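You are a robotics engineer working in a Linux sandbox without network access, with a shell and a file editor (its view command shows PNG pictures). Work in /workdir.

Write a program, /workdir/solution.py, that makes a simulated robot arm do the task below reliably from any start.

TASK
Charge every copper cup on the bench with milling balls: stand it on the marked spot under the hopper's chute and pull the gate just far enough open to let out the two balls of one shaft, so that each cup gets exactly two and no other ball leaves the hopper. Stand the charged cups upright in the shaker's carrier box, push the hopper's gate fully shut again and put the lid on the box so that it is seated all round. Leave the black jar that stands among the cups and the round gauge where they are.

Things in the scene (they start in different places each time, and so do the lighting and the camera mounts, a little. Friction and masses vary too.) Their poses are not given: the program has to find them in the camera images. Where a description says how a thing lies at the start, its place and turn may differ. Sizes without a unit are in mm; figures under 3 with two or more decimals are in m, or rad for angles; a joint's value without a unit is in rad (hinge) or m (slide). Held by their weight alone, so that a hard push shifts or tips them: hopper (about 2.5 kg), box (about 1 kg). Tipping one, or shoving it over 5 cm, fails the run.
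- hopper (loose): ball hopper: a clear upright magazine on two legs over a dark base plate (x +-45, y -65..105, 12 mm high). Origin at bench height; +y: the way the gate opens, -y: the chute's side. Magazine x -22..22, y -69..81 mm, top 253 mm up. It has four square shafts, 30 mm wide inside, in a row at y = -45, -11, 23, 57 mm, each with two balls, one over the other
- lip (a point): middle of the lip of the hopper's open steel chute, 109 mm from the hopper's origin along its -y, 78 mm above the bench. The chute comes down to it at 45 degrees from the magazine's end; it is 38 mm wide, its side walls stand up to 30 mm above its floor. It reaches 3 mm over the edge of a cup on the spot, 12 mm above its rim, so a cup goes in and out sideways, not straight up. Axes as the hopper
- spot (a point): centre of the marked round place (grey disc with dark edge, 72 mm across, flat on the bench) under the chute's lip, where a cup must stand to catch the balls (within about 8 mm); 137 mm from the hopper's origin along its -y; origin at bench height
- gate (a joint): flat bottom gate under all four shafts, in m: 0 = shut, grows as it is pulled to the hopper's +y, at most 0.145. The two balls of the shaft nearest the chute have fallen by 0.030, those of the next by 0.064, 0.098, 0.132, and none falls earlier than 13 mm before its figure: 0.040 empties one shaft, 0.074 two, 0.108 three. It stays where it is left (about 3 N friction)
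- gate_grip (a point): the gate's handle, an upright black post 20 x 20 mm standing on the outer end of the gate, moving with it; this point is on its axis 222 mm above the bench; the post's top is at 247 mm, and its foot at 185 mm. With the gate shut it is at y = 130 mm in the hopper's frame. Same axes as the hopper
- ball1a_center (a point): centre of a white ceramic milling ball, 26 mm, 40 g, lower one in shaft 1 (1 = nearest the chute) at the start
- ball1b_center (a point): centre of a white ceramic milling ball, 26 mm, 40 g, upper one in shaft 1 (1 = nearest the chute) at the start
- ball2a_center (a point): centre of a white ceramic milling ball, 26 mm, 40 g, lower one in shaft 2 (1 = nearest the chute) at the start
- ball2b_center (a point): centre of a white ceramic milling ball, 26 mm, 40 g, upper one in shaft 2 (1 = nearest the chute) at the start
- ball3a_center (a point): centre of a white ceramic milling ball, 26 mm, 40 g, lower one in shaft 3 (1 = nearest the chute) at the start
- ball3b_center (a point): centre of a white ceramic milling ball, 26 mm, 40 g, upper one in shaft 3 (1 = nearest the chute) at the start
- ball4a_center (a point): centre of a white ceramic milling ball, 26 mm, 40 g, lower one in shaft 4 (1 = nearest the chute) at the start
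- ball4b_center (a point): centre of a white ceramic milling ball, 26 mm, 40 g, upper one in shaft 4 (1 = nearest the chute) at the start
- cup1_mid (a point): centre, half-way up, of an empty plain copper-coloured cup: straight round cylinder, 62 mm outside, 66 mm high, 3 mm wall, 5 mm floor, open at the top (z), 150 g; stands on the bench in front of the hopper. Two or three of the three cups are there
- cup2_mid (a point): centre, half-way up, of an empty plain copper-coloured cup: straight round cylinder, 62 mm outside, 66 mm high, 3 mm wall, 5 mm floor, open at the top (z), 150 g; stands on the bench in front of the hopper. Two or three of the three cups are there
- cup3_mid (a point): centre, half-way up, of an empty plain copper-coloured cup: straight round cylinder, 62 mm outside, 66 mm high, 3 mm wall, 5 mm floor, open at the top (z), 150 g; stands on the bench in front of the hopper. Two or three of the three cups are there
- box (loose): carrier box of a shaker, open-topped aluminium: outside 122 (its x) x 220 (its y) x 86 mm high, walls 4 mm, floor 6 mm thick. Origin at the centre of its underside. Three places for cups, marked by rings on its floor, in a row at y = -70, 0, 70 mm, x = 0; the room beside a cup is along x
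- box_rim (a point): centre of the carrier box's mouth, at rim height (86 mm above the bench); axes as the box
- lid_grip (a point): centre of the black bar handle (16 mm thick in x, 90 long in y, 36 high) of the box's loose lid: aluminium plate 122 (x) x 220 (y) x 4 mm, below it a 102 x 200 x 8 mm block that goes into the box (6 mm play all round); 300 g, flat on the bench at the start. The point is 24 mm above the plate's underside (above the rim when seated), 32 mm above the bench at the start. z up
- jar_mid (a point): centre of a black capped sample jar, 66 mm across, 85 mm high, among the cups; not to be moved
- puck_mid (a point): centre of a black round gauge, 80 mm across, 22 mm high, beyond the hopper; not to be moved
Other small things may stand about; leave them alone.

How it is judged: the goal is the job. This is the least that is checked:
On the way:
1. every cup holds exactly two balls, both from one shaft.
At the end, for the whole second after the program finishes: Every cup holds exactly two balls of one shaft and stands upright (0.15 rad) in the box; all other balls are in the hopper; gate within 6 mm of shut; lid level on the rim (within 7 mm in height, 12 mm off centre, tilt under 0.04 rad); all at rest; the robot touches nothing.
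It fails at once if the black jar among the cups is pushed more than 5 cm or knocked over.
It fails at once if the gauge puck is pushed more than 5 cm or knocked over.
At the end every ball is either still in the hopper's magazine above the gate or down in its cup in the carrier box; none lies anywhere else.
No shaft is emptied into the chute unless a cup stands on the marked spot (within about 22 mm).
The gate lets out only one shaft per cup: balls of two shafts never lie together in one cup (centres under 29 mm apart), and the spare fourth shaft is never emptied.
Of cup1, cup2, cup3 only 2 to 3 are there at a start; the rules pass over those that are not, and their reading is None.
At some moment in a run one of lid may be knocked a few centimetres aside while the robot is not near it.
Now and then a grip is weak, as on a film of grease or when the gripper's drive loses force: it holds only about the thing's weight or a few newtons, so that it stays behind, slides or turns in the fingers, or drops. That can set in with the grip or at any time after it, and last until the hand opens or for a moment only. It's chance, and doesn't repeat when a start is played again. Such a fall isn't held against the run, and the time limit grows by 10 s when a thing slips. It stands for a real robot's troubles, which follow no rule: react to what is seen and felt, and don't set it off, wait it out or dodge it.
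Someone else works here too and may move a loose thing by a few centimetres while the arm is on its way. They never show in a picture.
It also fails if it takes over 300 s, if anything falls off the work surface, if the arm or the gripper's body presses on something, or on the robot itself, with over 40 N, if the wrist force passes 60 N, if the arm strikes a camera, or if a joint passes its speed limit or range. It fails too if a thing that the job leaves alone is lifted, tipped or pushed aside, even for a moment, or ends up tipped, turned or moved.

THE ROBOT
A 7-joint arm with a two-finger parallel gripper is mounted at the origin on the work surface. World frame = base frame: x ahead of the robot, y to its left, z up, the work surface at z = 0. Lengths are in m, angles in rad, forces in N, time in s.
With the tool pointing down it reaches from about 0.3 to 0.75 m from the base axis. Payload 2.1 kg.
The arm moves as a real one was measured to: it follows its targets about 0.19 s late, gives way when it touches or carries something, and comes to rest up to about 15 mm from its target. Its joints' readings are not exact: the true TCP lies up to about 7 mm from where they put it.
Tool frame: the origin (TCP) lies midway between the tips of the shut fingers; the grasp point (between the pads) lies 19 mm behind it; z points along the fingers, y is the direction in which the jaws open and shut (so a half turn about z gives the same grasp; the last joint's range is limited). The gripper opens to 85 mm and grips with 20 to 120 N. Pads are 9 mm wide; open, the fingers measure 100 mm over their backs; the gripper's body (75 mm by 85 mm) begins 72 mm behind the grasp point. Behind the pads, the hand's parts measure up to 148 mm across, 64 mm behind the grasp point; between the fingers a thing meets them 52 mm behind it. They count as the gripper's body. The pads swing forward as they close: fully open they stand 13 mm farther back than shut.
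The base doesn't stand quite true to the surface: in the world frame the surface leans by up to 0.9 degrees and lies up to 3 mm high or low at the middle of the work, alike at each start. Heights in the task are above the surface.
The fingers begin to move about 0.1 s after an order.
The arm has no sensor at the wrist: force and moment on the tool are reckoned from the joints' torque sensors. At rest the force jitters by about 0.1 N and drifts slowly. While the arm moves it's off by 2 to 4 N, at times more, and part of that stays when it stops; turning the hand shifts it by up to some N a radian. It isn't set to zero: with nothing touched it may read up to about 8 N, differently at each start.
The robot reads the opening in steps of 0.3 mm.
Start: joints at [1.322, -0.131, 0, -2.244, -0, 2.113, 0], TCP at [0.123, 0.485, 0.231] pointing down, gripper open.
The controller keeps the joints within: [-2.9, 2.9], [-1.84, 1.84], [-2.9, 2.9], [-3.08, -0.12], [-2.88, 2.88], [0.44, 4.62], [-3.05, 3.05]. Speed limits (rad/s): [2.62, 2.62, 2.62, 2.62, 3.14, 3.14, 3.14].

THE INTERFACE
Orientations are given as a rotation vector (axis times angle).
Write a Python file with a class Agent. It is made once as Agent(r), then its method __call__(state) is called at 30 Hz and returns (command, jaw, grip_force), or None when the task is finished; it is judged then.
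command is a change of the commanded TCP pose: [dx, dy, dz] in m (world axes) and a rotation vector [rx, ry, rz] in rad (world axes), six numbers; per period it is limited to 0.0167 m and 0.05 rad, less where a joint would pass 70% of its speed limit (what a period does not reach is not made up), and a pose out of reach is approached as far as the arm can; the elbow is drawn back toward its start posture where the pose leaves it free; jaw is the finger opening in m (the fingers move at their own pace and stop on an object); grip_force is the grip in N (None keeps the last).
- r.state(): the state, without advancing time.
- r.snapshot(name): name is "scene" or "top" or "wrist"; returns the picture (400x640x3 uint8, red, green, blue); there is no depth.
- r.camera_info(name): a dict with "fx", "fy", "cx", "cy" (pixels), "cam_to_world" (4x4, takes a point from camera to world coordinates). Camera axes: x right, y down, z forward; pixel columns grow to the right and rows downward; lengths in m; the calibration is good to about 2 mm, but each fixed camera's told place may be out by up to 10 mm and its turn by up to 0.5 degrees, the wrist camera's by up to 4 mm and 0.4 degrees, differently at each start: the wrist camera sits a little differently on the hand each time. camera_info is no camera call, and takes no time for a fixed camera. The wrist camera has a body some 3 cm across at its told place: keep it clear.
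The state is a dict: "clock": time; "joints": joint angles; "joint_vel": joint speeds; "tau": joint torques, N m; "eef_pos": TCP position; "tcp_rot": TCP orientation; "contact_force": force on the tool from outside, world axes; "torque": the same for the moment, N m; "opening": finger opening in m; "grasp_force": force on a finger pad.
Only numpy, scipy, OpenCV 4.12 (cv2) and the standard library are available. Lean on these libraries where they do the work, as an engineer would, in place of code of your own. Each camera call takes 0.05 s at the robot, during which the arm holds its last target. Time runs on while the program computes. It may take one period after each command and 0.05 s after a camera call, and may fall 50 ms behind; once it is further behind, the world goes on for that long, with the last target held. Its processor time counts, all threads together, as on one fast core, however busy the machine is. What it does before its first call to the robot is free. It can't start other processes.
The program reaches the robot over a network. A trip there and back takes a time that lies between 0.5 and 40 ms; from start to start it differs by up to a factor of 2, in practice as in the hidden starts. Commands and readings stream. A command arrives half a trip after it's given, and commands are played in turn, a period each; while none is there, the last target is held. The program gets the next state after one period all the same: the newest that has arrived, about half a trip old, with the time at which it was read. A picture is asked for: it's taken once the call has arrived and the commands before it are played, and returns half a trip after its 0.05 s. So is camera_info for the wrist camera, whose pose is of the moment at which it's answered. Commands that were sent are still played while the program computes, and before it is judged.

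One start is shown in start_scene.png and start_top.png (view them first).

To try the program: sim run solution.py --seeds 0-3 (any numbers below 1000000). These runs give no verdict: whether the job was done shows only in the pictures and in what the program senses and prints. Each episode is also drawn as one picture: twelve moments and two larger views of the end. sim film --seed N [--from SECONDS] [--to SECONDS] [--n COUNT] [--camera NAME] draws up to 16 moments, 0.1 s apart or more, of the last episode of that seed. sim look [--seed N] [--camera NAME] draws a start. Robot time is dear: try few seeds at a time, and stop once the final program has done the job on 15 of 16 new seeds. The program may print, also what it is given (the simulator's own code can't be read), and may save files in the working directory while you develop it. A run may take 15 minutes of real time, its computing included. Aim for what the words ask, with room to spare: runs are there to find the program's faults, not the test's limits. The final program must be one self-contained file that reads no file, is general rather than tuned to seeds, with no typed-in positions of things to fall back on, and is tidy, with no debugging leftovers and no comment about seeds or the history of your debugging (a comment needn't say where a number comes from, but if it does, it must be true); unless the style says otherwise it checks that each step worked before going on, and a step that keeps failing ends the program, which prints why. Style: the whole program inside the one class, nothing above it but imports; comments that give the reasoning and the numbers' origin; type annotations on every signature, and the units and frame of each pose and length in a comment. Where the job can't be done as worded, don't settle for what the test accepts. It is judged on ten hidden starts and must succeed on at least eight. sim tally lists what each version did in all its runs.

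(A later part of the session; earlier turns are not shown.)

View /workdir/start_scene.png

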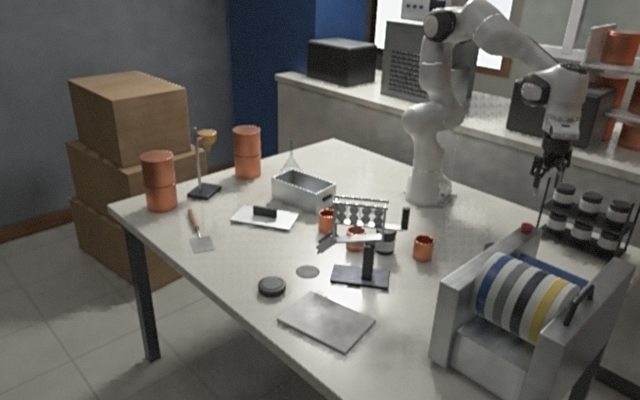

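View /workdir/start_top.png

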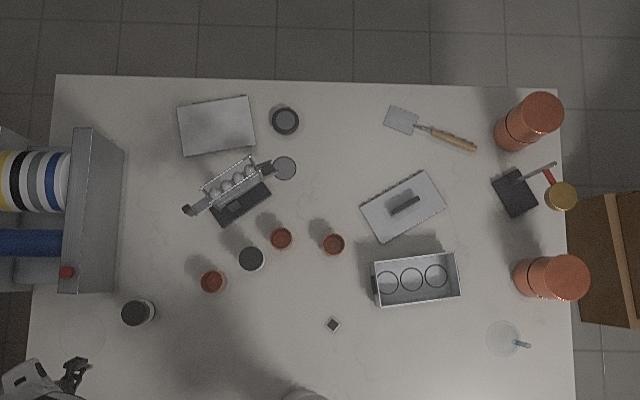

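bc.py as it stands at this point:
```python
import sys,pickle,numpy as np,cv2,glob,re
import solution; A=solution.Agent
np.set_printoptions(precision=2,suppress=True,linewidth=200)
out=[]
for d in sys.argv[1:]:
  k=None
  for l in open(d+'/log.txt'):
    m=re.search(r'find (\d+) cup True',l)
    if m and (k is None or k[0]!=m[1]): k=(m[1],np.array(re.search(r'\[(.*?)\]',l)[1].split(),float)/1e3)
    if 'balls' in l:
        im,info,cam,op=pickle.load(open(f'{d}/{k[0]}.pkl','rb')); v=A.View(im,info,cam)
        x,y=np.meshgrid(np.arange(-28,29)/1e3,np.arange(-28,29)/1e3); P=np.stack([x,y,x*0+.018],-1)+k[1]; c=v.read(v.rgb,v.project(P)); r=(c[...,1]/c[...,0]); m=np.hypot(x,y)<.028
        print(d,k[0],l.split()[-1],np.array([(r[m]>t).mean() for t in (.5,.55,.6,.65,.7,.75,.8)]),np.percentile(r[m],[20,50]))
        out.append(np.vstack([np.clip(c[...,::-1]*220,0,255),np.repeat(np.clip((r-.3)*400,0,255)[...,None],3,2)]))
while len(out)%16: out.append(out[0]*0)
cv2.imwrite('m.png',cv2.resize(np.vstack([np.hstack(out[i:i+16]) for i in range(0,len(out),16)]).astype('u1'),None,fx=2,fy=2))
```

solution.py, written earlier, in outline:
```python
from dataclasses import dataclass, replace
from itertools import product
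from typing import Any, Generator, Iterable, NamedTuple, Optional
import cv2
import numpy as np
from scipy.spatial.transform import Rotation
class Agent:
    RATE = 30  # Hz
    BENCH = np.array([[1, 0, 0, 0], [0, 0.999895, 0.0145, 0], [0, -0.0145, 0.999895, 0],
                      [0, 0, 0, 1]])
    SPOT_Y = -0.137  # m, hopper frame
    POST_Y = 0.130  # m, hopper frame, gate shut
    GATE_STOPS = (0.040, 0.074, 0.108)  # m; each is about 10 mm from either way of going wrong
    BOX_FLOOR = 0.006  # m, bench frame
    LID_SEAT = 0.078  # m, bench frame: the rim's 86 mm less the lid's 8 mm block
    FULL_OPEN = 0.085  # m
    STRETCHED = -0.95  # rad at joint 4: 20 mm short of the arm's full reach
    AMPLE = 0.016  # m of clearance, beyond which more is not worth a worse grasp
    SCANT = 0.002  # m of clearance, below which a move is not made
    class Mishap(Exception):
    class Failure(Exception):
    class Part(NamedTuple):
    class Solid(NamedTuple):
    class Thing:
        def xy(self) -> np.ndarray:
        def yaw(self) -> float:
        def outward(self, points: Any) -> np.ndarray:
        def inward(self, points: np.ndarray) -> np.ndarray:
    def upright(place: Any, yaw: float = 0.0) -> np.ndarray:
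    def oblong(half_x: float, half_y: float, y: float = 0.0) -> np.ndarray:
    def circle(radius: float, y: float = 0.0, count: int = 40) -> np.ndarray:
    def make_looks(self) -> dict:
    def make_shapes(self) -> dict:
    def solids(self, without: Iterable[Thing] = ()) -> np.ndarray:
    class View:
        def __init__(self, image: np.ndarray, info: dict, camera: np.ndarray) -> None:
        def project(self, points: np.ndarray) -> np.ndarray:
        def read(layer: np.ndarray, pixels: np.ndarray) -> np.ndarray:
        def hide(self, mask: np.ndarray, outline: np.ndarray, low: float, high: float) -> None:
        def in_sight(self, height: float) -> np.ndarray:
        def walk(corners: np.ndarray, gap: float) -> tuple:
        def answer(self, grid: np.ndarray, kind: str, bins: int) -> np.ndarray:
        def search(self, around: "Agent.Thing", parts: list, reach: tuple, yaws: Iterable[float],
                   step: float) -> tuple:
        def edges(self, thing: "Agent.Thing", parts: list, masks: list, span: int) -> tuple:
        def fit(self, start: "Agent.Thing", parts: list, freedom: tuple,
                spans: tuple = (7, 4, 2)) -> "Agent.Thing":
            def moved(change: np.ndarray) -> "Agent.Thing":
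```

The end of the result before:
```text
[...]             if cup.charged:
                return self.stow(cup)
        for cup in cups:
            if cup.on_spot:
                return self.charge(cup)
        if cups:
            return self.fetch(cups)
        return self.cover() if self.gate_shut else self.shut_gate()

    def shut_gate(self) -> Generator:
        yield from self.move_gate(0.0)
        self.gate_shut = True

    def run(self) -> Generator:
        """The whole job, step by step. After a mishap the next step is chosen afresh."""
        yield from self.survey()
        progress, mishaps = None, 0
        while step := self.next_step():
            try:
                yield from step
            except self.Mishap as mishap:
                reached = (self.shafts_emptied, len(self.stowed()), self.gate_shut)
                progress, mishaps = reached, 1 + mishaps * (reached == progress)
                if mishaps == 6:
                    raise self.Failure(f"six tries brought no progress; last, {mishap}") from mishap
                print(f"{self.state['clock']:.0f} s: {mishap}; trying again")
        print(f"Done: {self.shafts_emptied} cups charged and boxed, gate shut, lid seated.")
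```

```bash
cd /workdir && cat runs/226877559/log.txt | head -60; python3 bc.py runs/226877559 runs/226877588
```

View /workdir/m.png

```text
0.0 VIEW 1 [0.123 0.481 0.239 1.322 0.   ]
0.0 VIEW 2 [0.123 0.481 0.239 1.322 0.   ]
5.7 VIEW 3 [0.505 0.054 0.36  0.    0.   ]
5.7   find 3 box True [ 341.9 -297.7    0.6] d [ -7.1 -21.7   0.6] yaw -6.4 g 0.0 sup 0.88 tilt 0.020
5.7   find 3 hopper True [494.7 193.1  -0.1] d [ 13.7 -22.9  -0.1] yaw 34.4 g -1.4 sup 0.81 tilt 0.010
5.7   find 3 lid True [ 641.3 -157.3   -2. ] d [  7.3 -28.3  -2. ] yaw -9.0 g 0.0 sup 0.92 tilt 0.004
5.7   find 3 cup True [482.3 -42.4   0.5] d [  4.3 -21.4   0.5] yaw 0.0 g 0.0 sup 0.59 tilt 0.000
5.7   find 3 cup True [513.6  54.4   0.3] d [  8.6 -23.6   0.3] yaw 0.0 g 0.0 sup 0.56 tilt 0.000
5.7   find 3 puck True [796.8  54.1  -0.1] d [ 12.8 -32.9  -0.1] yaw -0.0 g 0.0 sup 1.00 tilt 0.000
5.7   find 3 jar True [ 384.6 -100.2    0.4] d [  5.6 -19.2   0.4] yaw -0.0 g 0.0 sup 0.94 tilt 0.000
5.7   find 3 jar False [259. 453.   0.] d [0. 0. 0.] yaw 0.0 g 0.0 [0.0, 0.0]
5.7   find 3 box True [ 341.2 -297.1   -0.6] d [-15.1   1.7  -0.6] yaw -6.6 g 0.0 sup 0.93 tilt 0.012
5.7   find 3 hopper True [491.2 194.7  -9.1] d [ 2.9  1.6 -9.1] yaw 34.6 g -4.0 sup 0.89 tilt 0.004
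5.7   find 3 lid True [ 635.4 -156.2   -3.5] d [-5.8 -4.3 -3.5] yaw -9.0 g 0.0 sup 0.91 tilt 0.003
5.7   find 3 cup True [478.  -42.   -0.1] d [-7.3  1.9 -0.1] yaw 0.0 g 0.0 sup 0.62 tilt 0.000
5.7   find 3 cup True [509.  55.   0.] d [-3.3 -0.2  0. ] yaw 0.0 g 0.0 sup 0.60 tilt 0.000
5.7   find 3 puck True [789.   54.8  -1. ] d [-2.3 -9.3 -1. ] yaw 0.0 g 0.0 sup 1.00 tilt 0.000
5.7   find 3 jar True [ 379.9 -100.7   -0. ] d [-6.4  3.2 -0. ] yaw 0.0 g 0.0 sup 0.97 tilt 0.000
5.7   find 3 jar False [266.3 430.1   0. ] d [0. 0. 0.] yaw 0.0 g 0.0 [0.0, 0.0]
5.7 VIEW 4 [0.505 0.054 0.36  0.    0.   ]
5.7   find 4 lid True [ 643.5 -151.8   -0.2] d [8.1 4.4 3.3] yaw -8.5 g 0.0 sup 0.97 tilt 0.000
5.7   find 4 cup True [483.4 -42.3  -0.1] d [ 5.4 -0.4 -0. ] yaw 0.0 g 0.0 sup 0.91 tilt 0.000
5.7   find 4 cup False [509.  55.   0.] d [0. 0. 0.] yaw 0.0 g 0.0 [0.0, 0.0]
5.7 STEP fetch
10.7 VIEW 5 [ 0.51   0.042  0.105 -1.491  0.26 ]
10.7   find 5 cup True [512.4  59.5  -2.1] d [ 3.4  4.5 -2.1] yaw -0.0 g 0.0 sup 1.00 tilt 0.000
10.7   find 5 hopper True [491.3 198.1  -1.3] d [0.1 3.4 7.9] yaw 35.4 g -4.0 sup 0.99 tilt 0.002
10.7   find 5 cup False [478.  -42.   -0.1] d [0. 0. 0.] yaw 0.0 g 0.0 [0.33, 0.39]
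11.7 VIEW 6 [ 0.514  0.046  0.103 -1.477  0.26 ]
11.7   find 6 cup True [512.6  60.3  -1.8] d [0.2 0.8 0.2] yaw -0.0 g 0.0 sup 1.00 tilt 0.000
11.7   find 6 hopper True [491.3 198.7  -1.4] d [ 0.1  0.6 -0.2] yaw 35.6 g -4.0 sup 0.99 tilt 0.003
11.7   find 6 cup False [478.  -42.   -0.1] d [0. 0. 0.] yaw 0.0 g 0.0 [0.05, 0.35]
11.7   balls 0
13.6 close [ 0.512  0.066  0.031 -1.474  0.26 ] [-1.5 -0.8  0.4]
14.1 closed 0.060879 51.5856618671387
14.2 VIEW 7 [ 0.512  0.066  0.031 -1.474  0.26 ]
14.2   hold [ -4.   -0.3 -19.5] sup 1.00 tilt [-0.001  0.004]
15.4 VIEW 8 [ 0.512  0.066  0.051 -1.474  0.26 ]
15.4   hold [ -4.1  -0.3 -19.6] sup 1.00 tilt [0.004 0.003]
17.8 VIEW 9 [ 0.611  0.031  0.144 -0.95   0.26 ]
17.8   hold [ -4.1  -0.2 -19.4] sup 1.00 tilt [-0.001  0.009]
17.8   find 9 hopper True [492.5 196.   -1.5] d [ 1.1 -2.7 -0.1] yaw 34.8 g -4.0 sup 0.96 tilt 0.005
17.8 PUT [ 0.57   0.084  0.034 -0.963  0.26 ] 0.085 [[0.011, -0.016, 0.072]] [[0.0, 0.0, 0.004], [0.017, -0.025, 0.004], [0.017, -0.025, 0.02]] 0.016
21.4 touch -0.6 xyerr [0.2 0.1]
22.7 VIEW 10 [ 0.581  0.068  0.106 -0.963  0.26 ]
22.7   find 10 cup True [567.7  81.3  -2.2] d [-3.3 -1.9 -0.1] yaw 29.3 g 0.0 sup 1.00 tilt 0.000
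22.7   find 10 hopper True [488.6 197.2  -1. ] d [-3.9  1.2  0.6] yaw 35.2 g -4.0 sup 0.63 tilt 0.000
22.7 VIEW 11 [ 0.581  0.068  0.106 -0.963  0.26 ]
22.7   find 11 lid True [ 643.6 -151.9   -0.1] d [8.1 4.3 3.3] yaw -8.6 g 0.0 sup 0.96 tilt 0.000
22.7   find 11 cup True [484.1 -42.   -0.1] d [ 6.1 -0.1 -0.1] yaw 0.0 g 0.0 sup 0.71 tilt 0.000
22.7 STEP charge
26.8 VIEW 12 [0.416 0.3   0.283 0.614 0.   ]
26.8   find 12 hopper True [490.7 194.1   3.7] d [ 2.1 -3.1  4.6] yaw 34.7 g -0.9 sup 0.79 tilt 0.013
26.8   gate -0.7 [0.0, 0.0, 0.05, 0.0, 0.59, 0.68, 0.68, 0.0, 0.03, 0.0, 0.0]
28.3 close [0.417 0.3   0.22  0.606 0.   ] [-0.5 -1.   0.3]
28.8 closed 0.019110000000000002 23.186101019382477
28.8 VIEW 13 [0.417 0.3   0.22  0.606 0.   ]
28.8   find 13 cup True [566.9  79.7  -0.1] d [-0.7 -1.7  2.1] yaw 29.3 g 0.0 sup 0.48 tilt 0.000
28.8   find 13 hopper True [487.9 191.3   8.8] d [-2.8 -2.8  5.2] yaw 35.6 g -1.3 sup 0.72 tilt 0.000
31.6 VIEW 14 [0.393 0.335 0.288 0.606 0.   ]
runs/226877559 6 0 [1.   1.   0.75 0.24 0.01 0.   0.  ] [0.59 0.63]
runs/226877559 16 1 [1.   1.   0.99 0.91 0.68 0.38 0.25] [0.68 0.73]
runs/226877559 16 2 [1.   1.   0.99 0.91 0.68 0.38 0.25] [0.68 0.73]
runs/226877559 18 1 [1.   1.   0.99 0.92 0.67 0.38 0.25] [0.68 0.72]
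runs/226877559 18 2 [1.   1.   0.99 0.92 0.67 0.38 0.25] [0.68 0.72]
runs/226877559 20 1 [1.   1.   0.99 0.91 0.69 0.37 0.24] [0.68 0.73]
runs/226877559 20 2 [1.   1.   0.99 0.91 0.69 0.37 0.24] [0.68 0.73]
runs/226877559 22 1 [1.   1.   1.   0.93 0.71 0.38 0.25] [0.68 0.73]
runs/226877559 22 2 [1.   1.   1.   0.93 0.71 0.38 0.25] [0.68 0.73]
runs/226877559 24 1 [1.   1.   0.99 0.9  0.68 0.37 0.24] [0.68 0.73]
runs/226877559 24 2 [1.   1.   0.99 0.9  0.68 0.37 0.24] [0.68 0.73]
runs/226877559 26 1 [1.   1.   0.99 0.9  0.67 0.36 0.24] [0.68 0.72]
runs/226877559 26 2 [1.   1.   0.99 0.9  0.67 0.36 0.24] [0.68 0.72]
runs/226877588 5 0 [1.   0.98 0.84 0.48 0.03 0.   0.  ] [0.61 0.65]
runs/226877588 9 0 [1.   0.98 0.83 0.41 0.02 0.   0.  ] [0.61 0.64]
runs/226877588 19 2 [1.   0.99 0.94 0.86 0.64 0.44 0.35] [0.67 0.72]
runs/226877588 23 2 [0.93 0.82 0.62 0.49 0.45 0.39 0.33] [0.56 0.64]
runs/226877588 25 0 [1.   0.96 0.73 0.21 0.01 0.   0.  ] [0.59 0.62]
runs/226877588 35 1 [1.   0.99 0.96 0.88 0.62 0.45 0.33] [0.68 0.72]
runs/226877588 35 2 [1.   0.99 0.96 0.88 0.62 0.45 0.33] [0.68 0.72]
runs/226877588 37 2 [1.   0.99 0.97 0.9  0.6  0.45 0.34] [0.67 0.72]
runs/226877588 41 2 [0.99 0.97 0.87 0.58 0.45 0.36 0.29] [0.62 0.67]
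runs/226877588 44 2 [0.99 0.97 0.88 0.63 0.46 0.37 0.28] [0.62 0.68]
runs/226877588 48 2 [1.   0.98 0.87 0.64 0.47 0.4  0.34] [0.62 0.69]
runs/226877588 50 0 [1.   0.98 0.82 0.41 0.01 0.   0.  ] [0.6  0.64]
runs/226877588 54 0 [1.   0.98 0.84 0.38 0.02 0.   0.  ] [0.61 0.64]
runs/226877588 64 2 [1.   0.99 0.93 0.81 0.66 0.46 0.38] [0.66 0.73]
runs/226877588 67 2 [1.   1.   0.96 0.81 0.66 0.46 0.38] [0.65 0.73]
runs/226877588 71 2 [0.99 0.91 0.74 0.52 0.43 0.33 0.26] [0.59 0.65]
```

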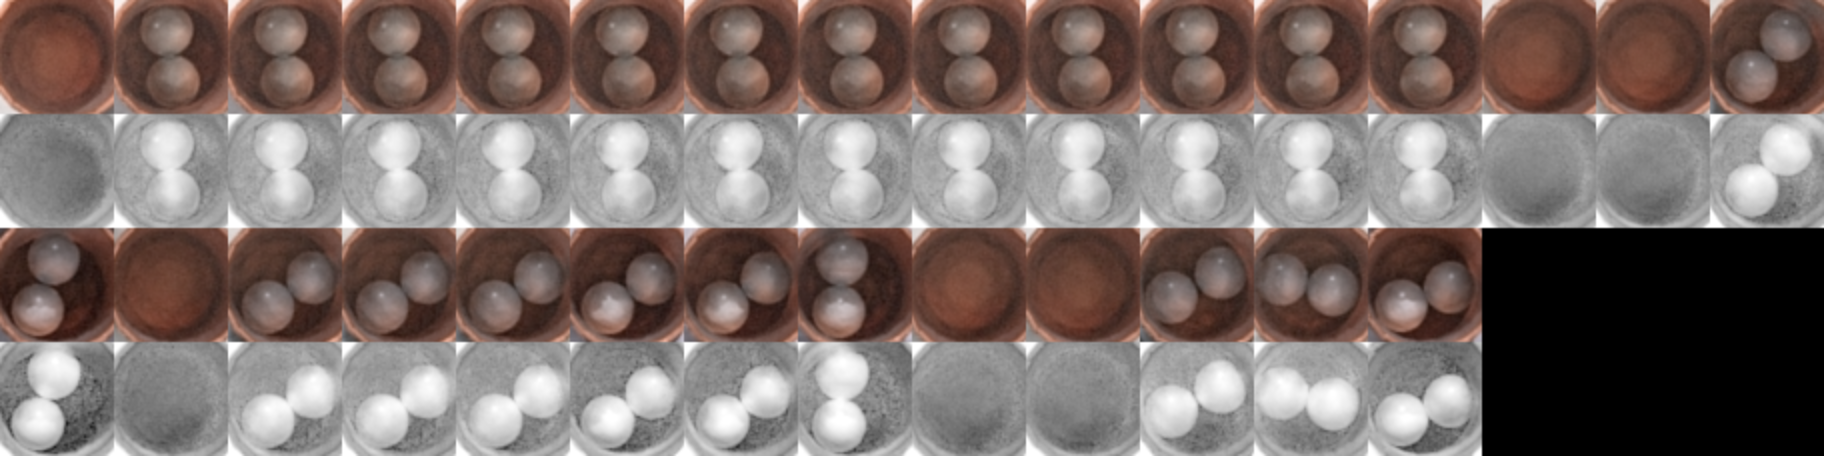

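```bash
cd /workdir && cat > bc2.py <<'E'
import sys,pickle,numpy as np,cv2,glob,re
import solution; A=solution.Agent
np.set_printoptions(precision=2,suppress=True,linewidth=200)
for d in sys.argv[1:]:
  k=None; last=None
  for l in open(d+'/log.txt'):
    m=re.search(r'find (\d+) cup True',l)
    if m and (k is None or k[0]!=m[1]): k=(m[1],np.array(re.search(r'\[(.*?)\]',l)[1].split(),float)/1e3)
    if ' balls ' in l and 'MISH' not in l and k[0]!=last:
        last=k[0]
        try: im,info,cam,op=pickle.load(open(f'{d}/{k[0]}.pkl','rb'))
        except Exception: continue
        v=A.View(im,info,cam)
        x,y=np.meshgrid(np.arange(-28,29)/1e3,np.arange(-28,29)/1e3); P=np.stack([x,y,x*0+.018],-1)+k[1]; c=v.read(v.rgb,v.project(P)); r=(c[...,1]/c[...,0]); m=np.hypot(x,y)<.026
        cop=np.percentile(r[m],15); p=cv2.blur((r-cop)/(1-cop),(13,13)); p[np.hypot(x,y)>.017]=-1; o=[]
        for _ in range(3):
            i=np.unravel_index(p.argmax(),p.shape); o.append(p[i]); p[np.hypot(x-x[i],y-y[i])<.021]=-1
        print(d,k[0],l.split()[-1],round(cop,2),np.array(o))
E
python3 bc2.py runs/* 2>&1 | tail -80
```

```bash
cd /workdir && grep -v "find.*\(jar\|puck\)" runs/226877588/log.txt | awk '$1>14 && $1<155' | cut -c1-150 | grep -v "lid True"
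```

```text
runs/225801780 5 0 0.37 [ 0.27 -1.   -1.  ]
runs/225801780 20 2 0.41 [0.81 0.77 0.13]
runs/226204848 5 0 0.37 [ 0.27 -1.   -1.  ]
runs/226204848 13 2 0.42 [0.8  0.78 0.07]
runs/226204848 16 1 0.4 [0.73 0.73 0.21]
runs/226204848 17 0 0.4 [ 0.28  0.15 -1.  ]
runs/226432711 8 0 0.37 [0.28 0.17 0.03]
runs/226432711 16 2 0.35 [0.86 0.83 0.09]
runs/226432711 19 2 0.37 [0.82 0.73 0.19]
runs/226432711 21 0 0.41 [0.25 0.18 0.02]
runs/226432711 29 2 0.4 [0.84 0.84 0.2 ]
runs/226432711 32 2 0.35 [ 0.85  0.84 -1.  ]
runs/226432813 5 0 0.43 [ 0.29  0.16 -1.  ]
runs/226432813 13 2 0.38 [ 0.84  0.76 -1.  ]
runs/226432813 16 2 0.36 [0.82 0.81 0.04]
runs/226432813 17 0 0.43 [ 0.22  0.19 -1.  ]
runs/226432813 24 2 0.4 [0.87 0.86 0.16]
runs/226432813 27 2 0.37 [0.89 0.88 0.11]
runs/226432838 4 1 0.59 [0.15 0.11 0.05]
runs/226432838 5 1 0.59 [0.14 0.11 0.05]
runs/226432838 6 1 0.58 [0.17 0.11 0.05]
runs/226432838 7 1 0.59 [0.16 0.11 0.04]
runs/226877559 6 0 0.58 [0.16 0.11 0.05]
runs/226877559 16 1 0.67 [ 0.63  0.54 -1.  ]
runs/226877559 18 1 0.67 [ 0.63  0.51 -1.  ]
runs/226877559 20 1 0.67 [ 0.64  0.52 -1.  ]
runs/226877559 22 1 0.68 [ 0.62  0.53 -1.  ]
runs/226877559 24 1 0.67 [ 0.64  0.55 -1.  ]
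runs/226877559 26 1 0.66 [ 0.65  0.53 -1.  ]
runs/226877588 5 0 0.59 [0.18 0.18 0.08]
runs/226877588 9 0 0.59 [0.17 0.17 0.07]
runs/226877588 19 2 0.66 [ 0.7   0.69 -1.  ]
runs/226877588 23 2 0.54 [0.78 0.78 0.09]
runs/226877588 25 0 0.58 [0.18 0.13 0.06]
runs/226877588 35 1 0.67 [0.69 0.69 0.06]
runs/226877588 37 2 0.67 [0.68 0.67 0.05]
runs/226877588 41 2 0.61 [0.77 0.69 0.08]
runs/226877588 44 2 0.61 [0.78 0.7  0.09]
runs/226877588 48 2 0.61 [0.8  0.76 0.07]
runs/226877588 50 0 0.59 [0.19 0.16 0.07]
runs/226877588 54 0 0.59 [0.17 0.14 0.08]
runs/226877588 64 2 0.63 [ 0.73  0.71 -0.03]
runs/226877588 67 2 0.64 [0.75 0.73 0.  ]
runs/226877588 71 2 0.57 [0.78 0.7  0.12]
runs/226877811 5 0 0.42 [ 0.28 -1.   -1.  ]
runs/226877811 16 2 0.4 [0.89 0.84 0.17]
runs/226877811 20 2 0.36 [0.9  0.86 0.13]
runs/226877811 22 0 0.42 [0.25 0.2  0.1 ]
runs/226877811 32 2 0.39 [ 0.88  0.87 -1.  ]
runs/226877811 36 2 0.37 [0.9  0.87 0.05]
runs/226877879 6 0 0.37 [ 0.27  0.12 -1.  ]
runs/226877879 16 2 0.37 [0.83 0.81 0.18]
runs/226877879 20 2 0.37 [0.83 0.8  0.15]
runs/226877879 24 2 0.38 [0.82 0.8  0.14]
runs/226877879 26 0 0.4 [ 0.27 -1.   -1.  ]
runs/226877879 36 2 0.44 [0.77 0.76 0.16]
runs/226877879 40 2 0.39 [0.83 0.82 0.07]
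runs/226877879 59 2 0.41 [0.82 0.81 0.08]
runs/226877879 63 2 0.39 [0.8  0.79 0.08]
runs/226877879 65 0 0.43 [0.24 0.15 0.15]
runs/226877879 75 2 0.43 [0.8  0.77 0.18]
runs/226877879 79 2 0.42 [0.84 0.82 0.23]
```

```text
14.7 touch 2.3 xyerr [0.9 0.2]
15.8 MISHAP the grip on the cup was weak
15.8 VIEW 8 [ 0.494 -0.005  0.102 -1.081  0.26 ]
15.8   find 8 cup False [486.4  10.7  -3.8] d [0. 0. 0.] yaw -0.0 g 0.0 [0.0, 0.0]
15.8   find 8 cup False [447.6  94.   -3.1] d [0. 0. 0.] yaw 0.0 g 0.0 [0.04, 0.0]
15.8   find 8 cup True [393.5 232.6  -0.2] d [-4.6 -1.1 -0.1] yaw -0.0 g 0.0 sup 0.78 tilt 0.000
15.8 STEP fetch
16.8 VIEW 9 [ 0.493 -0.001  0.101 -1.081  0.26 ]
16.8   find 9 cup True [485.2   8.6  -3.5] d [-1.2 -2.1  0.3] yaw -0.0 g 0.0 sup 1.00 tilt 0.000
16.8   find 9 cup True [444.   94.3  -2.6] d [-3.5  0.3  0.6] yaw 0.0 g 0.0 sup 0.53 tilt 0.000
16.8   balls 0
18.6 close [ 0.482  0.014  0.029 -1.081  0.26 ] [-1.4 -0.6 -0.2]
19.1 closed 0.058968000000000007 51.78598536651916
19.3 VIEW 10 [ 0.482  0.014  0.029 -1.081  0.26 ]
19.3   hold [ -1.4   0.  -21.7] sup 1.00 tilt [-0.003  0.004]
20.1 VIEW 11 [ 0.482  0.014  0.049 -1.081  0.26 ]
20.1   hold [ -1.3   0.  -21.6] sup 0.98 tilt [-0.006 -0.002]
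22.1 VIEW 12 [ 0.658  0.048  0.142 -1.081  0.26 ]
22.1   hold [ -1.2   0.1 -21.3] sup 1.00 tilt [-0.003  0.006]
22.1   find 12 hopper True [558.9 232.7  -1.3] d [-3.3  6.2 -0. ] yaw 28.3 g 1.4 sup 1.00 tilt 0.003
22.1 PUT [ 0.622  0.116  0.033 -1.077  0.26 ] 0.085 [[0.009, -0.017, 0.072]] [[0.0, 0.0, 0.004], [0.014, -0.026, 0.004], [0.014, -0.026, 0.02]] 0.0154
26.0 touch -1.3 xyerr [-0.3 -0.3]
27.3 VIEW 13 [ 0.631  0.099  0.104 -1.077  0.26 ]
27.3   find 13 cup True [620.4 110.1  -3.4] d [-3.2 -1.4 -0.8] yaw 0.2 g 0.0 sup 1.00 tilt 0.000
27.3   find 13 hopper True [555.3 235.3  -3.8] d [-3.6  2.6 -2.4] yaw 28.6 g 1.4 sup 0.82 tilt 0.000
27.3 VIEW 14 [ 0.631  0.099  0.104 -1.077  0.26 ]
27.3   find 14 cup False [444.   94.3  -2.6] d [0. 0. 0.] yaw 0.0 g 0.0 [0.0, 0.0]
27.3   find 14 cup True [393.3 232.5  -0.2] d [-4.8 -1.2 -0.1] yaw -0.0 g 0.0 sup 0.68 tilt 0.000
27.3 STEP charge
31.6 VIEW 15 [0.492 0.351 0.28  0.499 0.   ]
31.6   find 15 hopper True [558.3 229.5   4.7] d [ 3.  -5.8  8.5] yaw 28.0 g 1.4 sup 0.86 tilt 0.011
31.6   gate 1.5 [0.0, 0.0, 0.0, 0.0, 0.76, 0.76, 0.79, 0.0, 0.0, 0.0, 0.0]
33.0 close [0.497 0.346 0.221 0.489 0.   ] [-0.5 -0.7  0.7]
33.5 closed 0.019110000000000002 22.79956966638565
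33.5 VIEW 16 [0.497 0.346 0.221 0.489 0.   ]
33.5   find 16 cup True [619.7 108.5  -0.1] d [-0.7 -1.6  3.3] yaw 0.2 g 0.0 sup 0.75 tilt 0.000
33.5   find 16 hopper False [558.3 229.5   4.7] d [0. 0. 0.] yaw 28.0 g 1.5 [0.07, 0.09]
36.3 VIEW 17 [0.477 0.383 0.289 0.489 0.   ]
36.3   find 17 hopper True [557.8 227.6   4.3] d [-0.5 -1.9 -0.4] yaw 28.1 g 42.1 sup 0.86 tilt 0.007
36.3   gate 42.2 [0.0, 0.0, 0.0, 0.0, 0.75, 0.75, 0.8, 0.0, 0.05, 0.0, 0.0]
36.3 VIEW 18 [0.477 0.383 0.289 0.489 0.   ]
36.3   find 18 cup True [626.5  97.8  -0.1] d [-0.  -0.8  3.3] yaw 0.2 g 0.0 sup 1.00 tilt 0.000
36.3   find 18 cup True [442.7  89.   -0.1] d [-1.3 -5.3  2.4] yaw 0.0 g 0.0 sup 0.60 tilt 0.000
36.3   find 18 cup True [393.8 232.6  -0.2] d [-4.3 -1.2 -0.1] yaw -0.0 g 0.0 sup 0.78 tilt 0.000
36.3 STEP stow
40.4 VIEW 19 [ 0.633  0.087  0.102 -1.08   0.26 ]
40.4   find 19 cup True [630.6 100.4  -1.8] d [4.  1.8 1.6] yaw 0.2 g 0.0 sup 1.00 tilt 0.000
40.4   find 19 hopper True [563.  233.5   4.9] d [5.3 6.  0.5] yaw 28.3 g 42.2 sup 0.74 tilt 0.002
40.4   balls 2
42.5 close [ 0.628  0.106  0.031 -1.077  0.26 ] [-0.1 -0.9  0.4]
43.0 closed 0.058968000000000007 52.15344988299421
43.2 VIEW 20 [ 0.628  0.106  0.031 -1.077  0.26 ]
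43.2   hold [ -3.   -0.1 -20.2] sup 1.00 tilt [ 0.001 -0.001]
44.7 VIEW 21 [ 0.642  0.079  0.051 -1.077  0.26 ]
44.7   hold [ -2.9  -0.1 -20. ] sup 1.00 tilt [0.001 0.004]
48.7 VIEW 22 [ 0.388 -0.335  0.151 -1.549  0.26 ]
48.7   hold [ -2.9  -0.3 -20.4] sup 1.00 tilt [0.004 0.003]
48.7   find 22 box True [ 389.4 -308.6   -4.6] d [ 1.9  1.4 -9.6] yaw 2.1 g 0.0 sup 0.89 tilt 0.012
51.7 PUT [ 0.392 -0.375  0.036 -1.535  0.26 ] 0.073 [[0.001, -0.019, 0.072]] [[0.0, 0.0, 0.02]] 0.0027
53.6 touch -3.1 xyerr [ 0.7 -0.1]
54.8 VIEW 23 [ 0.392 -0.394  0.105 -1.535  0.26 ]
54.8   find 23 box True [ 389.9 -307.5   -6.7] d [ 0.5  1.2 -2.1] yaw 2.1 g 0.0 sup 0.89 tilt 0.022
54.8   find 23 cup True [ 390.  -377.4   -0.9] d [-2.5  0.3  0.6] yaw -26.1 g 0.0 sup 0.75 tilt 0.000
54.8   balls 2
54.8 VIEW 24 [ 0.392 -0.394  0.105 -1.535  0.26 ]
54.8   find 24 cup True [442.4  89.2  -0.1] d [-1.7 -5.1  2.4] yaw 0.0 g 0.0 sup 0.59 tilt 0.000
54.8   find 24 cup True [393.3 231.8  -0.2] d [-4.9 -1.9 -0.2] yaw -0.0 g 0.0 sup 0.60 tilt 0.000
54.8 STEP fetch
58.3 VIEW 25 [ 0.45   0.083  0.103 -1.077  0.26 ]
58.3   find 25 cup True [443.6  95.   -1.8] d [-0.5  0.7  0.8] yaw 0.0 g 0.0 sup 1.00 tilt 0.000
58.3   balls 0
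60.0 close [ 0.441  0.1    0.031 -1.077  0.26 ] [-0.9 -0.5  0.1]
60.4 closed 0.06060600000000001 53.22919767720123
60.5 VIEW 26 [ 0.441  0.1    0.031 -1.077  0.26 ]
60.5   hold [ -1.5   0.1 -21. ] sup 1.00 tilt [-0.003  0.003]
61.4 VIEW 27 [ 0.441  0.1    0.051 -1.077  0.26 ]
61.4   hold [ -1.6   0.1 -21. ] sup 1.00 tilt [-0.001  0.001]
63.7 VIEW 28 [ 0.659  0.055  0.149 -1.077  0.26 ]
63.7   hold [ -1.5   0.1 -20.8] sup 1.00 tilt [-0.001  0.004]
63.7   find 28 hopper True [558.6 232.9  -0.9] d [-4.4 -0.6 -5.8] yaw 28.6 g 42.2 sup 1.00 tilt 0.001
63.7 PUT [ 0.622  0.116  0.034 -1.072  0.26 ] 0.085 [[0.009, -0.017, 0.072]] [[0.0, 0.0, 0.004], [0.014, -0.026, 0.004], [0.014, -0.026, 0.02]] 0.0158
67.7 touch -1.1 xyerr [-0.4 -0.4]
68.9 VIEW 29 [ 0.632  0.099  0.105 -1.072  0.26 ]
68.9   find 29 cup True [620.9 110.5  -2.2] d [-3.  -1.5 -0.3] yaw 0.4 g 0.0 sup 1.00 tilt 0.000
68.9   find 29 hopper True [557.2 234.1   3.8] d [-1.5  1.1  4.7] yaw 28.7 g 42.2 sup 0.82 tilt 0.000
68.9 VIEW 30 [ 0.632  0.099  0.105 -1.072  0.26 ]
68.9   find 30 cup True [393.9 232.5  -0.2] d [-4.3 -1.2 -0.1] yaw -0.0 g 0.0 sup 0.80 tilt 0.000
68.9 STEP charge
73.0 VIEW 31 [0.474 0.385 0.288 0.501 0.   ]
73.0   find 31 hopper True [558.7 227.5   6.5] d [ 1.5 -6.6  2.7] yaw 28.2 g 42.3 sup 0.86 tilt 0.013
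73.0   gate 42.3 [0.0, 0.0, 0.0, 0.0, 0.73, 0.73, 0.73, 0.0, 0.03, 0.0, 0.0]
74.5 close [0.477 0.379 0.223 0.492 0.   ] [-0.7 -1.3  0.3]
75.0 closed 0.019110000000000002 22.762659788131714
75.0 VIEW 32 [0.477 0.379 0.223 0.492 0.   ]
75.0   find 32 cup True [620.  105.9  -0. ] d [-0.9 -4.6  2.2] yaw 0.4 g 0.0 sup 0.80 tilt 0.000
75.0   find 32 hopper False [558.5 227.4   6.6] d [0. 0. 0.] yaw 28.2 g 42.3 [0.11, 0.02]
77.6 VIEW 33 [0.461 0.41  0.291 0.492 0.   ]
77.6   find 33 hopper True [559.9 227.7   0.4] d [ 1.3  0.3 -6.2] yaw 28.7 g 74.9 sup 0.92 tilt 0.001
77.6   gate 74.8 [0.0, 0.0, 0.0, 0.04, 0.81, 0.81, 0.81, 0.0, 0.0, 0.0, 0.0]
77.6 VIEW 34 [0.461 0.41  0.291 0.492 0.   ]
77.6   find 34 cup True [627.   99.4  -0. ] d [-0.1  0.3  2.2] yaw 0.4 g 0.0 sup 1.00 tilt 0.000
77.6   find 34 cup True [393.7 232.7  -0.1] d [-4.4 -1.  -0.1] yaw -0.0 g 0.0 sup 0.78 tilt 0.000
77.6 STEP stow
81.5 VIEW 35 [ 0.634  0.087  0.103 -1.069  0.26 ]
81.5   find 35 cup True [631.1 102.5  -0.9] d [3.9 3.4 1.4] yaw 0.4 g 0.0 sup 1.00 tilt 0.000
81.5   find 35 hopper True [562.4 233.9   3.4] d [2.5 6.2 2.9] yaw 28.7 g 74.8 sup 0.85 tilt 0.000
81.5   balls 1
81.5 MISHAP a cup holds 1 balls instead of 2
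81.5 VIEW 36 [ 0.634  0.087  0.103 -1.069  0.26 ]
81.5   find 36 cup False [631.1 102.5  -0.9] d [0. 0. 0.] yaw 0.4 g 0.0 [0.04, 0.0]
81.5   find 36 cup True [393.7 232.3  -0.2] d [-4.4 -1.4 -0.1] yaw -0.0 g 0.0 sup 0.77 tilt 0.000
81.5 STEP stow
82.7 VIEW 37 [ 0.637  0.091  0.104 -1.07   0.26 ]
82.7   find 37 cup True [628.5 102.5  -1.3] d [-2.6 -0.  -0.4] yaw 0.4 g 0.0 sup 1.00 tilt 0.000
82.7   find 37 hopper True [558.6 234.2   0.9] d [-3.8  0.3 -2.5] yaw 28.9 g 74.8 sup 1.00 tilt 0.001
82.7   balls 2
84.5 close [ 0.626  0.108  0.031 -1.066  0.26 ] [ 0.5 -0.7  0.3]
85.0 closed 0.06060600000000001 52.56090648459349
85.1 VIEW 38 [ 0.626  0.108  0.031 -1.066  0.26 ]
85.1   hold [ -1.5   0.1 -21. ] sup 1.00 tilt [0.    0.005]
86.6 VIEW 39 [ 0.64   0.081  0.051 -1.066  0.26 ]
86.6   hold [ -1.4   0.1 -20.9] sup 1.00 tilt [-0.     0.008]
90.0 VIEW 40 [ 0.389 -0.276  0.139 -1.533  0.26 ]
90.0   hold [ -1.4  -0.  -21.2] sup 0.93 tilt [0.008 0.006]
90.0   find 40 box True [ 387.2 -311.5    4.6] d [-2.7 -4.  11.3] yaw 2.0 g 0.0 sup 0.68 tilt 0.004
93.7 PUT [ 0.385 -0.238  0.045 -1.536  0.26 ] 0.073 [[0.001, -0.019, 0.072]] [[0.0, 0.0, 0.02]] 0.0029
96.0 touch -10.3 xyerr [ 0.1 -0.5]
97.2 VIEW 41 [ 0.385 -0.258  0.107 -1.536  0.26 ]
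97.2   find 41 box True [ 386.6 -305.8  -10.5] d [ -0.6   5.7 -15.2] yaw 1.9 g 0.0 sup 0.84 tilt 0.007
97.2   find 41 cup True [ 380.7 -242.     0.7] d [-4.   1.4  0.4] yaw -26.5 g 0.0 sup 1.00 tilt 0.000
97.2   balls 2
97.2 MISHAP a cup is not on its place in the box
97.2 VIEW 42 [ 0.385 -0.258  0.107 -1.536  0.26 ]
97.2   find 42 cup True [393.1 232.2  -0.2] d [-5.  -1.5 -0.2] yaw -0.0 g 0.0 sup 0.65 tilt 0.000
97.2 STEP stow
98.9 VIEW 43 [ 0.387 -0.254  0.106 -1.066  0.26 ]
98.9   find 43 cup True [ 382.8 -245.9    1.9] d [ 2.1 -3.9  1.2] yaw -26.5 g 0.0 sup 1.00 tilt 0.000
98.9   find 43 box True [ 390.3 -309.7   -3.6] d [ 3.7 -3.9  6.9] yaw 1.8 g 0.0 sup 0.90 tilt 0.015
100.4 VIEW 44 [ 0.392 -0.256  0.107 -0.804  0.26 ]
100.4   find 44 cup True [ 382.8 -246.7    2.1] d [ 0.  -0.8  0.2] yaw -26.5 g 0.0 sup 1.00 tilt 0.000
100.4   find 44 box True [ 390.6 -311.1   -3.3] d [ 0.3 -1.5  0.3] yaw 1.9 g 0.0 sup 0.77 tilt 0.019
100.4   balls 2
102.3 close [ 0.379 -0.242  0.035 -0.804  0.26 ] [-1.1 -0.4  1.4]
102.8 closed 0.061152000000000005 51.48012507241219
102.9 VIEW 45 [ 0.379 -0.242  0.035 -0.804  0.26 ]
102.9   hold [  0.8   0.1 -20.5] sup 0.89 tilt [-0.001  0.002]
103.8 VIEW 46 [ 0.379 -0.242  0.055 -0.804  0.26 ]
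103.8   hold [  0.8   0.2 -20.4] sup 0.98 tilt [-0.004  0.004]
105.7 VIEW 47 [ 0.39  -0.278  0.143 -1.537  0.26 ]
105.7   hold [  1.2   0.  -20.3] sup 0.96 tilt [-0.004  0.007]
105.7   find 47 box True [ 389.1 -309.1   -9.9] d [-1.6  2.  -6.6] yaw 1.6 g 0.0 sup 1.00 tilt 0.001
108.5 PUT [ 0.387 -0.234  0.032 -1.543  0.26 ] 0.073 [[0.001, -0.019, 0.072]] [[0.0, 0.0, 0.02]] 0.0029
110.0 touch 3.9 xyerr [0.9 0.3]
111.2 VIEW 48 [ 0.388 -0.253  0.108 -1.543  0.26 ]
111.2   find 48 box True [ 388.7 -307.4   -5.6] d [-0.3  1.7  4.2] yaw 2.1 g 0.0 sup 0.79 tilt 0.018
111.2   find 48 cup True [ 384.6 -239.2    0.5] d [-3.7  1.3  0.5] yaw -69.0 g 0.0 sup 1.00 tilt 0.000
111.2   balls 2
111.2 VIEW 49 [ 0.388 -0.253  0.108 -1.543  0.26 ]
111.2   find 49 cup True [395.6 232.6  -0.1] d [-2.5 -1.1 -0.1] yaw -0.0 g 0.0 sup 0.70 tilt 0.000
111.2 STEP fetch
114.4 VIEW 50 [ 0.405  0.222  0.105 -1.066  0.26 ]
114.4   find 50 cup True [394.2 240.8  -1.6] d [-3.9  7.1 -1.6] yaw 0.0 g 0.0 sup 1.00 tilt 0.000
114.4   balls 0
116.1 close [ 0.391  0.246  0.031 -1.066  0.26 ] [-1.4 -1.  -0.2]
116.6 closed 0.058968000000000007 50.65714742139448
116.8 VIEW 51 [ 0.391  0.246  0.031 -1.066  0.26 ]
116.8   hold [ -2.    0.4 -21.8] sup 1.00 tilt [-0.002  0.002]
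117.8 VIEW 52 [ 0.391  0.246  0.051 -1.066  0.26 ]
117.8   hold [ -3.    0.2 -20. ] sup 1.00 tilt [0.003 0.003]
117.8 PUT [ 0.391  0.246  0.033 -1.066  0.26 ] 0.085 [[0.009, -0.017, 0.072]] [[0.0, 0.0, 0.02]] 0.0138
119.8 touch 1.1 xyerr [0.4 0.5]
120.9 MISHAP the grip on the cup was weak
120.9 VIEW 53 [ 0.401  0.229  0.106 -1.066  0.26 ]
120.9   find 53 cup False [392.6 244.4  -0.9] d [0. 0. 0.] yaw 0.1 g 0.0 [0.0, 0.0]
120.9 STEP fetch
121.8 VIEW 54 [ 0.399  0.233  0.104 -1.066  0.26 ]
121.8   find 54 cup True [393.5 240.9  -1.5] d [ 0.9 -3.6 -0.6] yaw 0.1 g 0.0 sup 1.00 tilt 0.000
121.8   balls 0
123.6 close [ 0.391  0.246  0.031 -1.066  0.26 ] [-0.2 -0.8  0.6]
124.1 closed 0.058968000000000007 51.55211578461291
124.2 VIEW 55 [ 0.391  0.246  0.031 -1.066  0.26 ]
124.2   hold [ -2.5   0.2 -20.9] sup 1.00 tilt [0.    0.001]
125.3 VIEW 56 [ 0.391  0.246  0.051 -1.066  0.26 ]
125.3   hold [ -2.4   0.2 -20.8] sup 1.00 tilt [ 0.005 -0.001]
128.4 VIEW 57 [ 0.657  0.056  0.145 -1.066  0.26 ]
128.4   hold [ -2.4   0.2 -20.6] sup 1.00 tilt [ 0.006 -0.005]
128.4   find 57 hopper True [558.8 235.   -0.9] d [ 0.2  0.7 -1.8] yaw 28.8 g 74.8 sup 1.00 tilt 0.004
128.4 PUT [ 0.623  0.118  0.034 -1.069  0.26 ] 0.085 [[0.009, -0.017, 0.072]] [[0.0, 0.0, 0.004], [0.014, -0.026, 0.004], [0.014, -0.026, 0.02]] 0.016
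132.3 touch -1.4 xyerr [-0.4  0.5]
133.6 VIEW 58 [ 0.633  0.101  0.105 -1.069  0.26 ]
133.6   find 58 cup True [621.6 113.6  -3.1] d [-2.4 -1.9 -0.9] yaw -0.1 g 0.0 sup 1.00 tilt 0.000
133.6   find 58 hopper True [555.2 235.1  -4.7] d [-3.5  0.2 -3.8] yaw 29.1 g 74.8 sup 0.85 tilt 0.000
133.6 VIEW 59 [ 0.633  0.101  0.105 -1.069  0.26 ]
133.6 STEP charge
137.7 VIEW 60 [0.456 0.414 0.279 0.509 0.   ]
137.7   find 60 hopper True [558.8 228.    3.6] d [ 3.5 -7.1  8.3] yaw 28.5 g 74.3 sup 0.86 tilt 0.010
137.7   gate 74.4 [0.0, 0.0, 0.0, 0.0, 0.73, 0.79, 0.71, 0.0, 0.0, 0.0, 0.0]
139.2 close [0.461 0.408 0.22  0.497 0.   ] [-0.5 -0.9  0.4]
139.8 closed 0.019383 22.63358563184738
139.8 VIEW 61 [0.461 0.408 0.22  0.497 0.   ]
139.8   find 61 cup True [620.1 111.   -0.2] d [-1.5 -2.6  2.9] yaw -0.1 g 0.0 sup 0.67 tilt 0.000
139.8   find 61 hopper True [555.4 231.5  -0.2] d [-3.3  3.5 -3.9] yaw 29.8 g 74.4 sup 0.62 tilt 0.000
142.4 VIEW 62 [0.444 0.44  0.288 0.497 0.   ]
142.4   find 62 hopper True [556.6 228.1   2.8] d [-2.2  0.1 -0.9] yaw 28.5 g 108.2 sup 0.88 tilt 0.011
142.4   gate 108.2 [0.0, 0.0, 0.0, 0.0, 0.77, 0.77, 0.85, 0.0, 0.0, 0.0, 0.0]
142.4 VIEW 63 [0.444 0.44  0.288 0.497 0.   ]
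142.4   find 63 cup True [625.9 101.7  -0.2] d [-1.9 -0.5  3. ] yaw -0.1 g 0.0 sup 1.00 tilt 0.000
142.4 STEP stow
146.4 VIEW 64 [ 0.634  0.09   0.102 -1.074  0.26 ]
146.4   find 64 cup True [628.6 104.9  -1.6] d [0.8 2.8 1.5] yaw -0.1 g 0.0 sup 1.00 tilt 0.000
146.4   find 64 hopper True [561.8 234.9   1.7] d [ 5.3  6.9 -1.1] yaw 29.0 g 108.2 sup 0.56 tilt 0.001
146.4   balls 2
148.3 close [ 0.626  0.11   0.031 -1.064  0.26 ] [-0.5 -0.4  1.4]
148.8 closed 0.059514000000000004 53.43717168906551
148.9 VIEW 65 [ 0.626  0.11   0.031 -1.064  0.26 ]
148.9 MISHAP the cup has turned in the hand
148.9   hold [  0.6   0.  -22.4] sup 0.14 tilt [-0.     0.004]
148.9 STEP set_down
148.9 PUT [ 0.677  0.006  0.034 -1.064  0.26 ] 0.085 [[0.009, -0.017, 0.072]] [[0.0, 0.0, 0.02]] 0.016
149.9 MISHAP the grip on the cup is failing
149.9 STEP set_down
151.6 touch 1.8 xyerr [0.5 0. ]
152.7 VIEW 66 [ 0.672  0.018  0.103 -1.064  0.26 ]
152.7   find 66 cup False [666.8  27.9   1.7] d [0. 0. 0.] yaw -0.2 g 0.0 [0.09, 0.08]
152.7 STEP stow
153.5 VIEW 67 [ 0.673  0.016  0.107 -1.064  0.26 ]
153.5   find 67 cup True [661.3  35.1  -2.6] d [-5.5  7.2 -4.4] yaw -0.2 g 0.0 sup 1.00 tilt 0.000
153.5   balls 2
```

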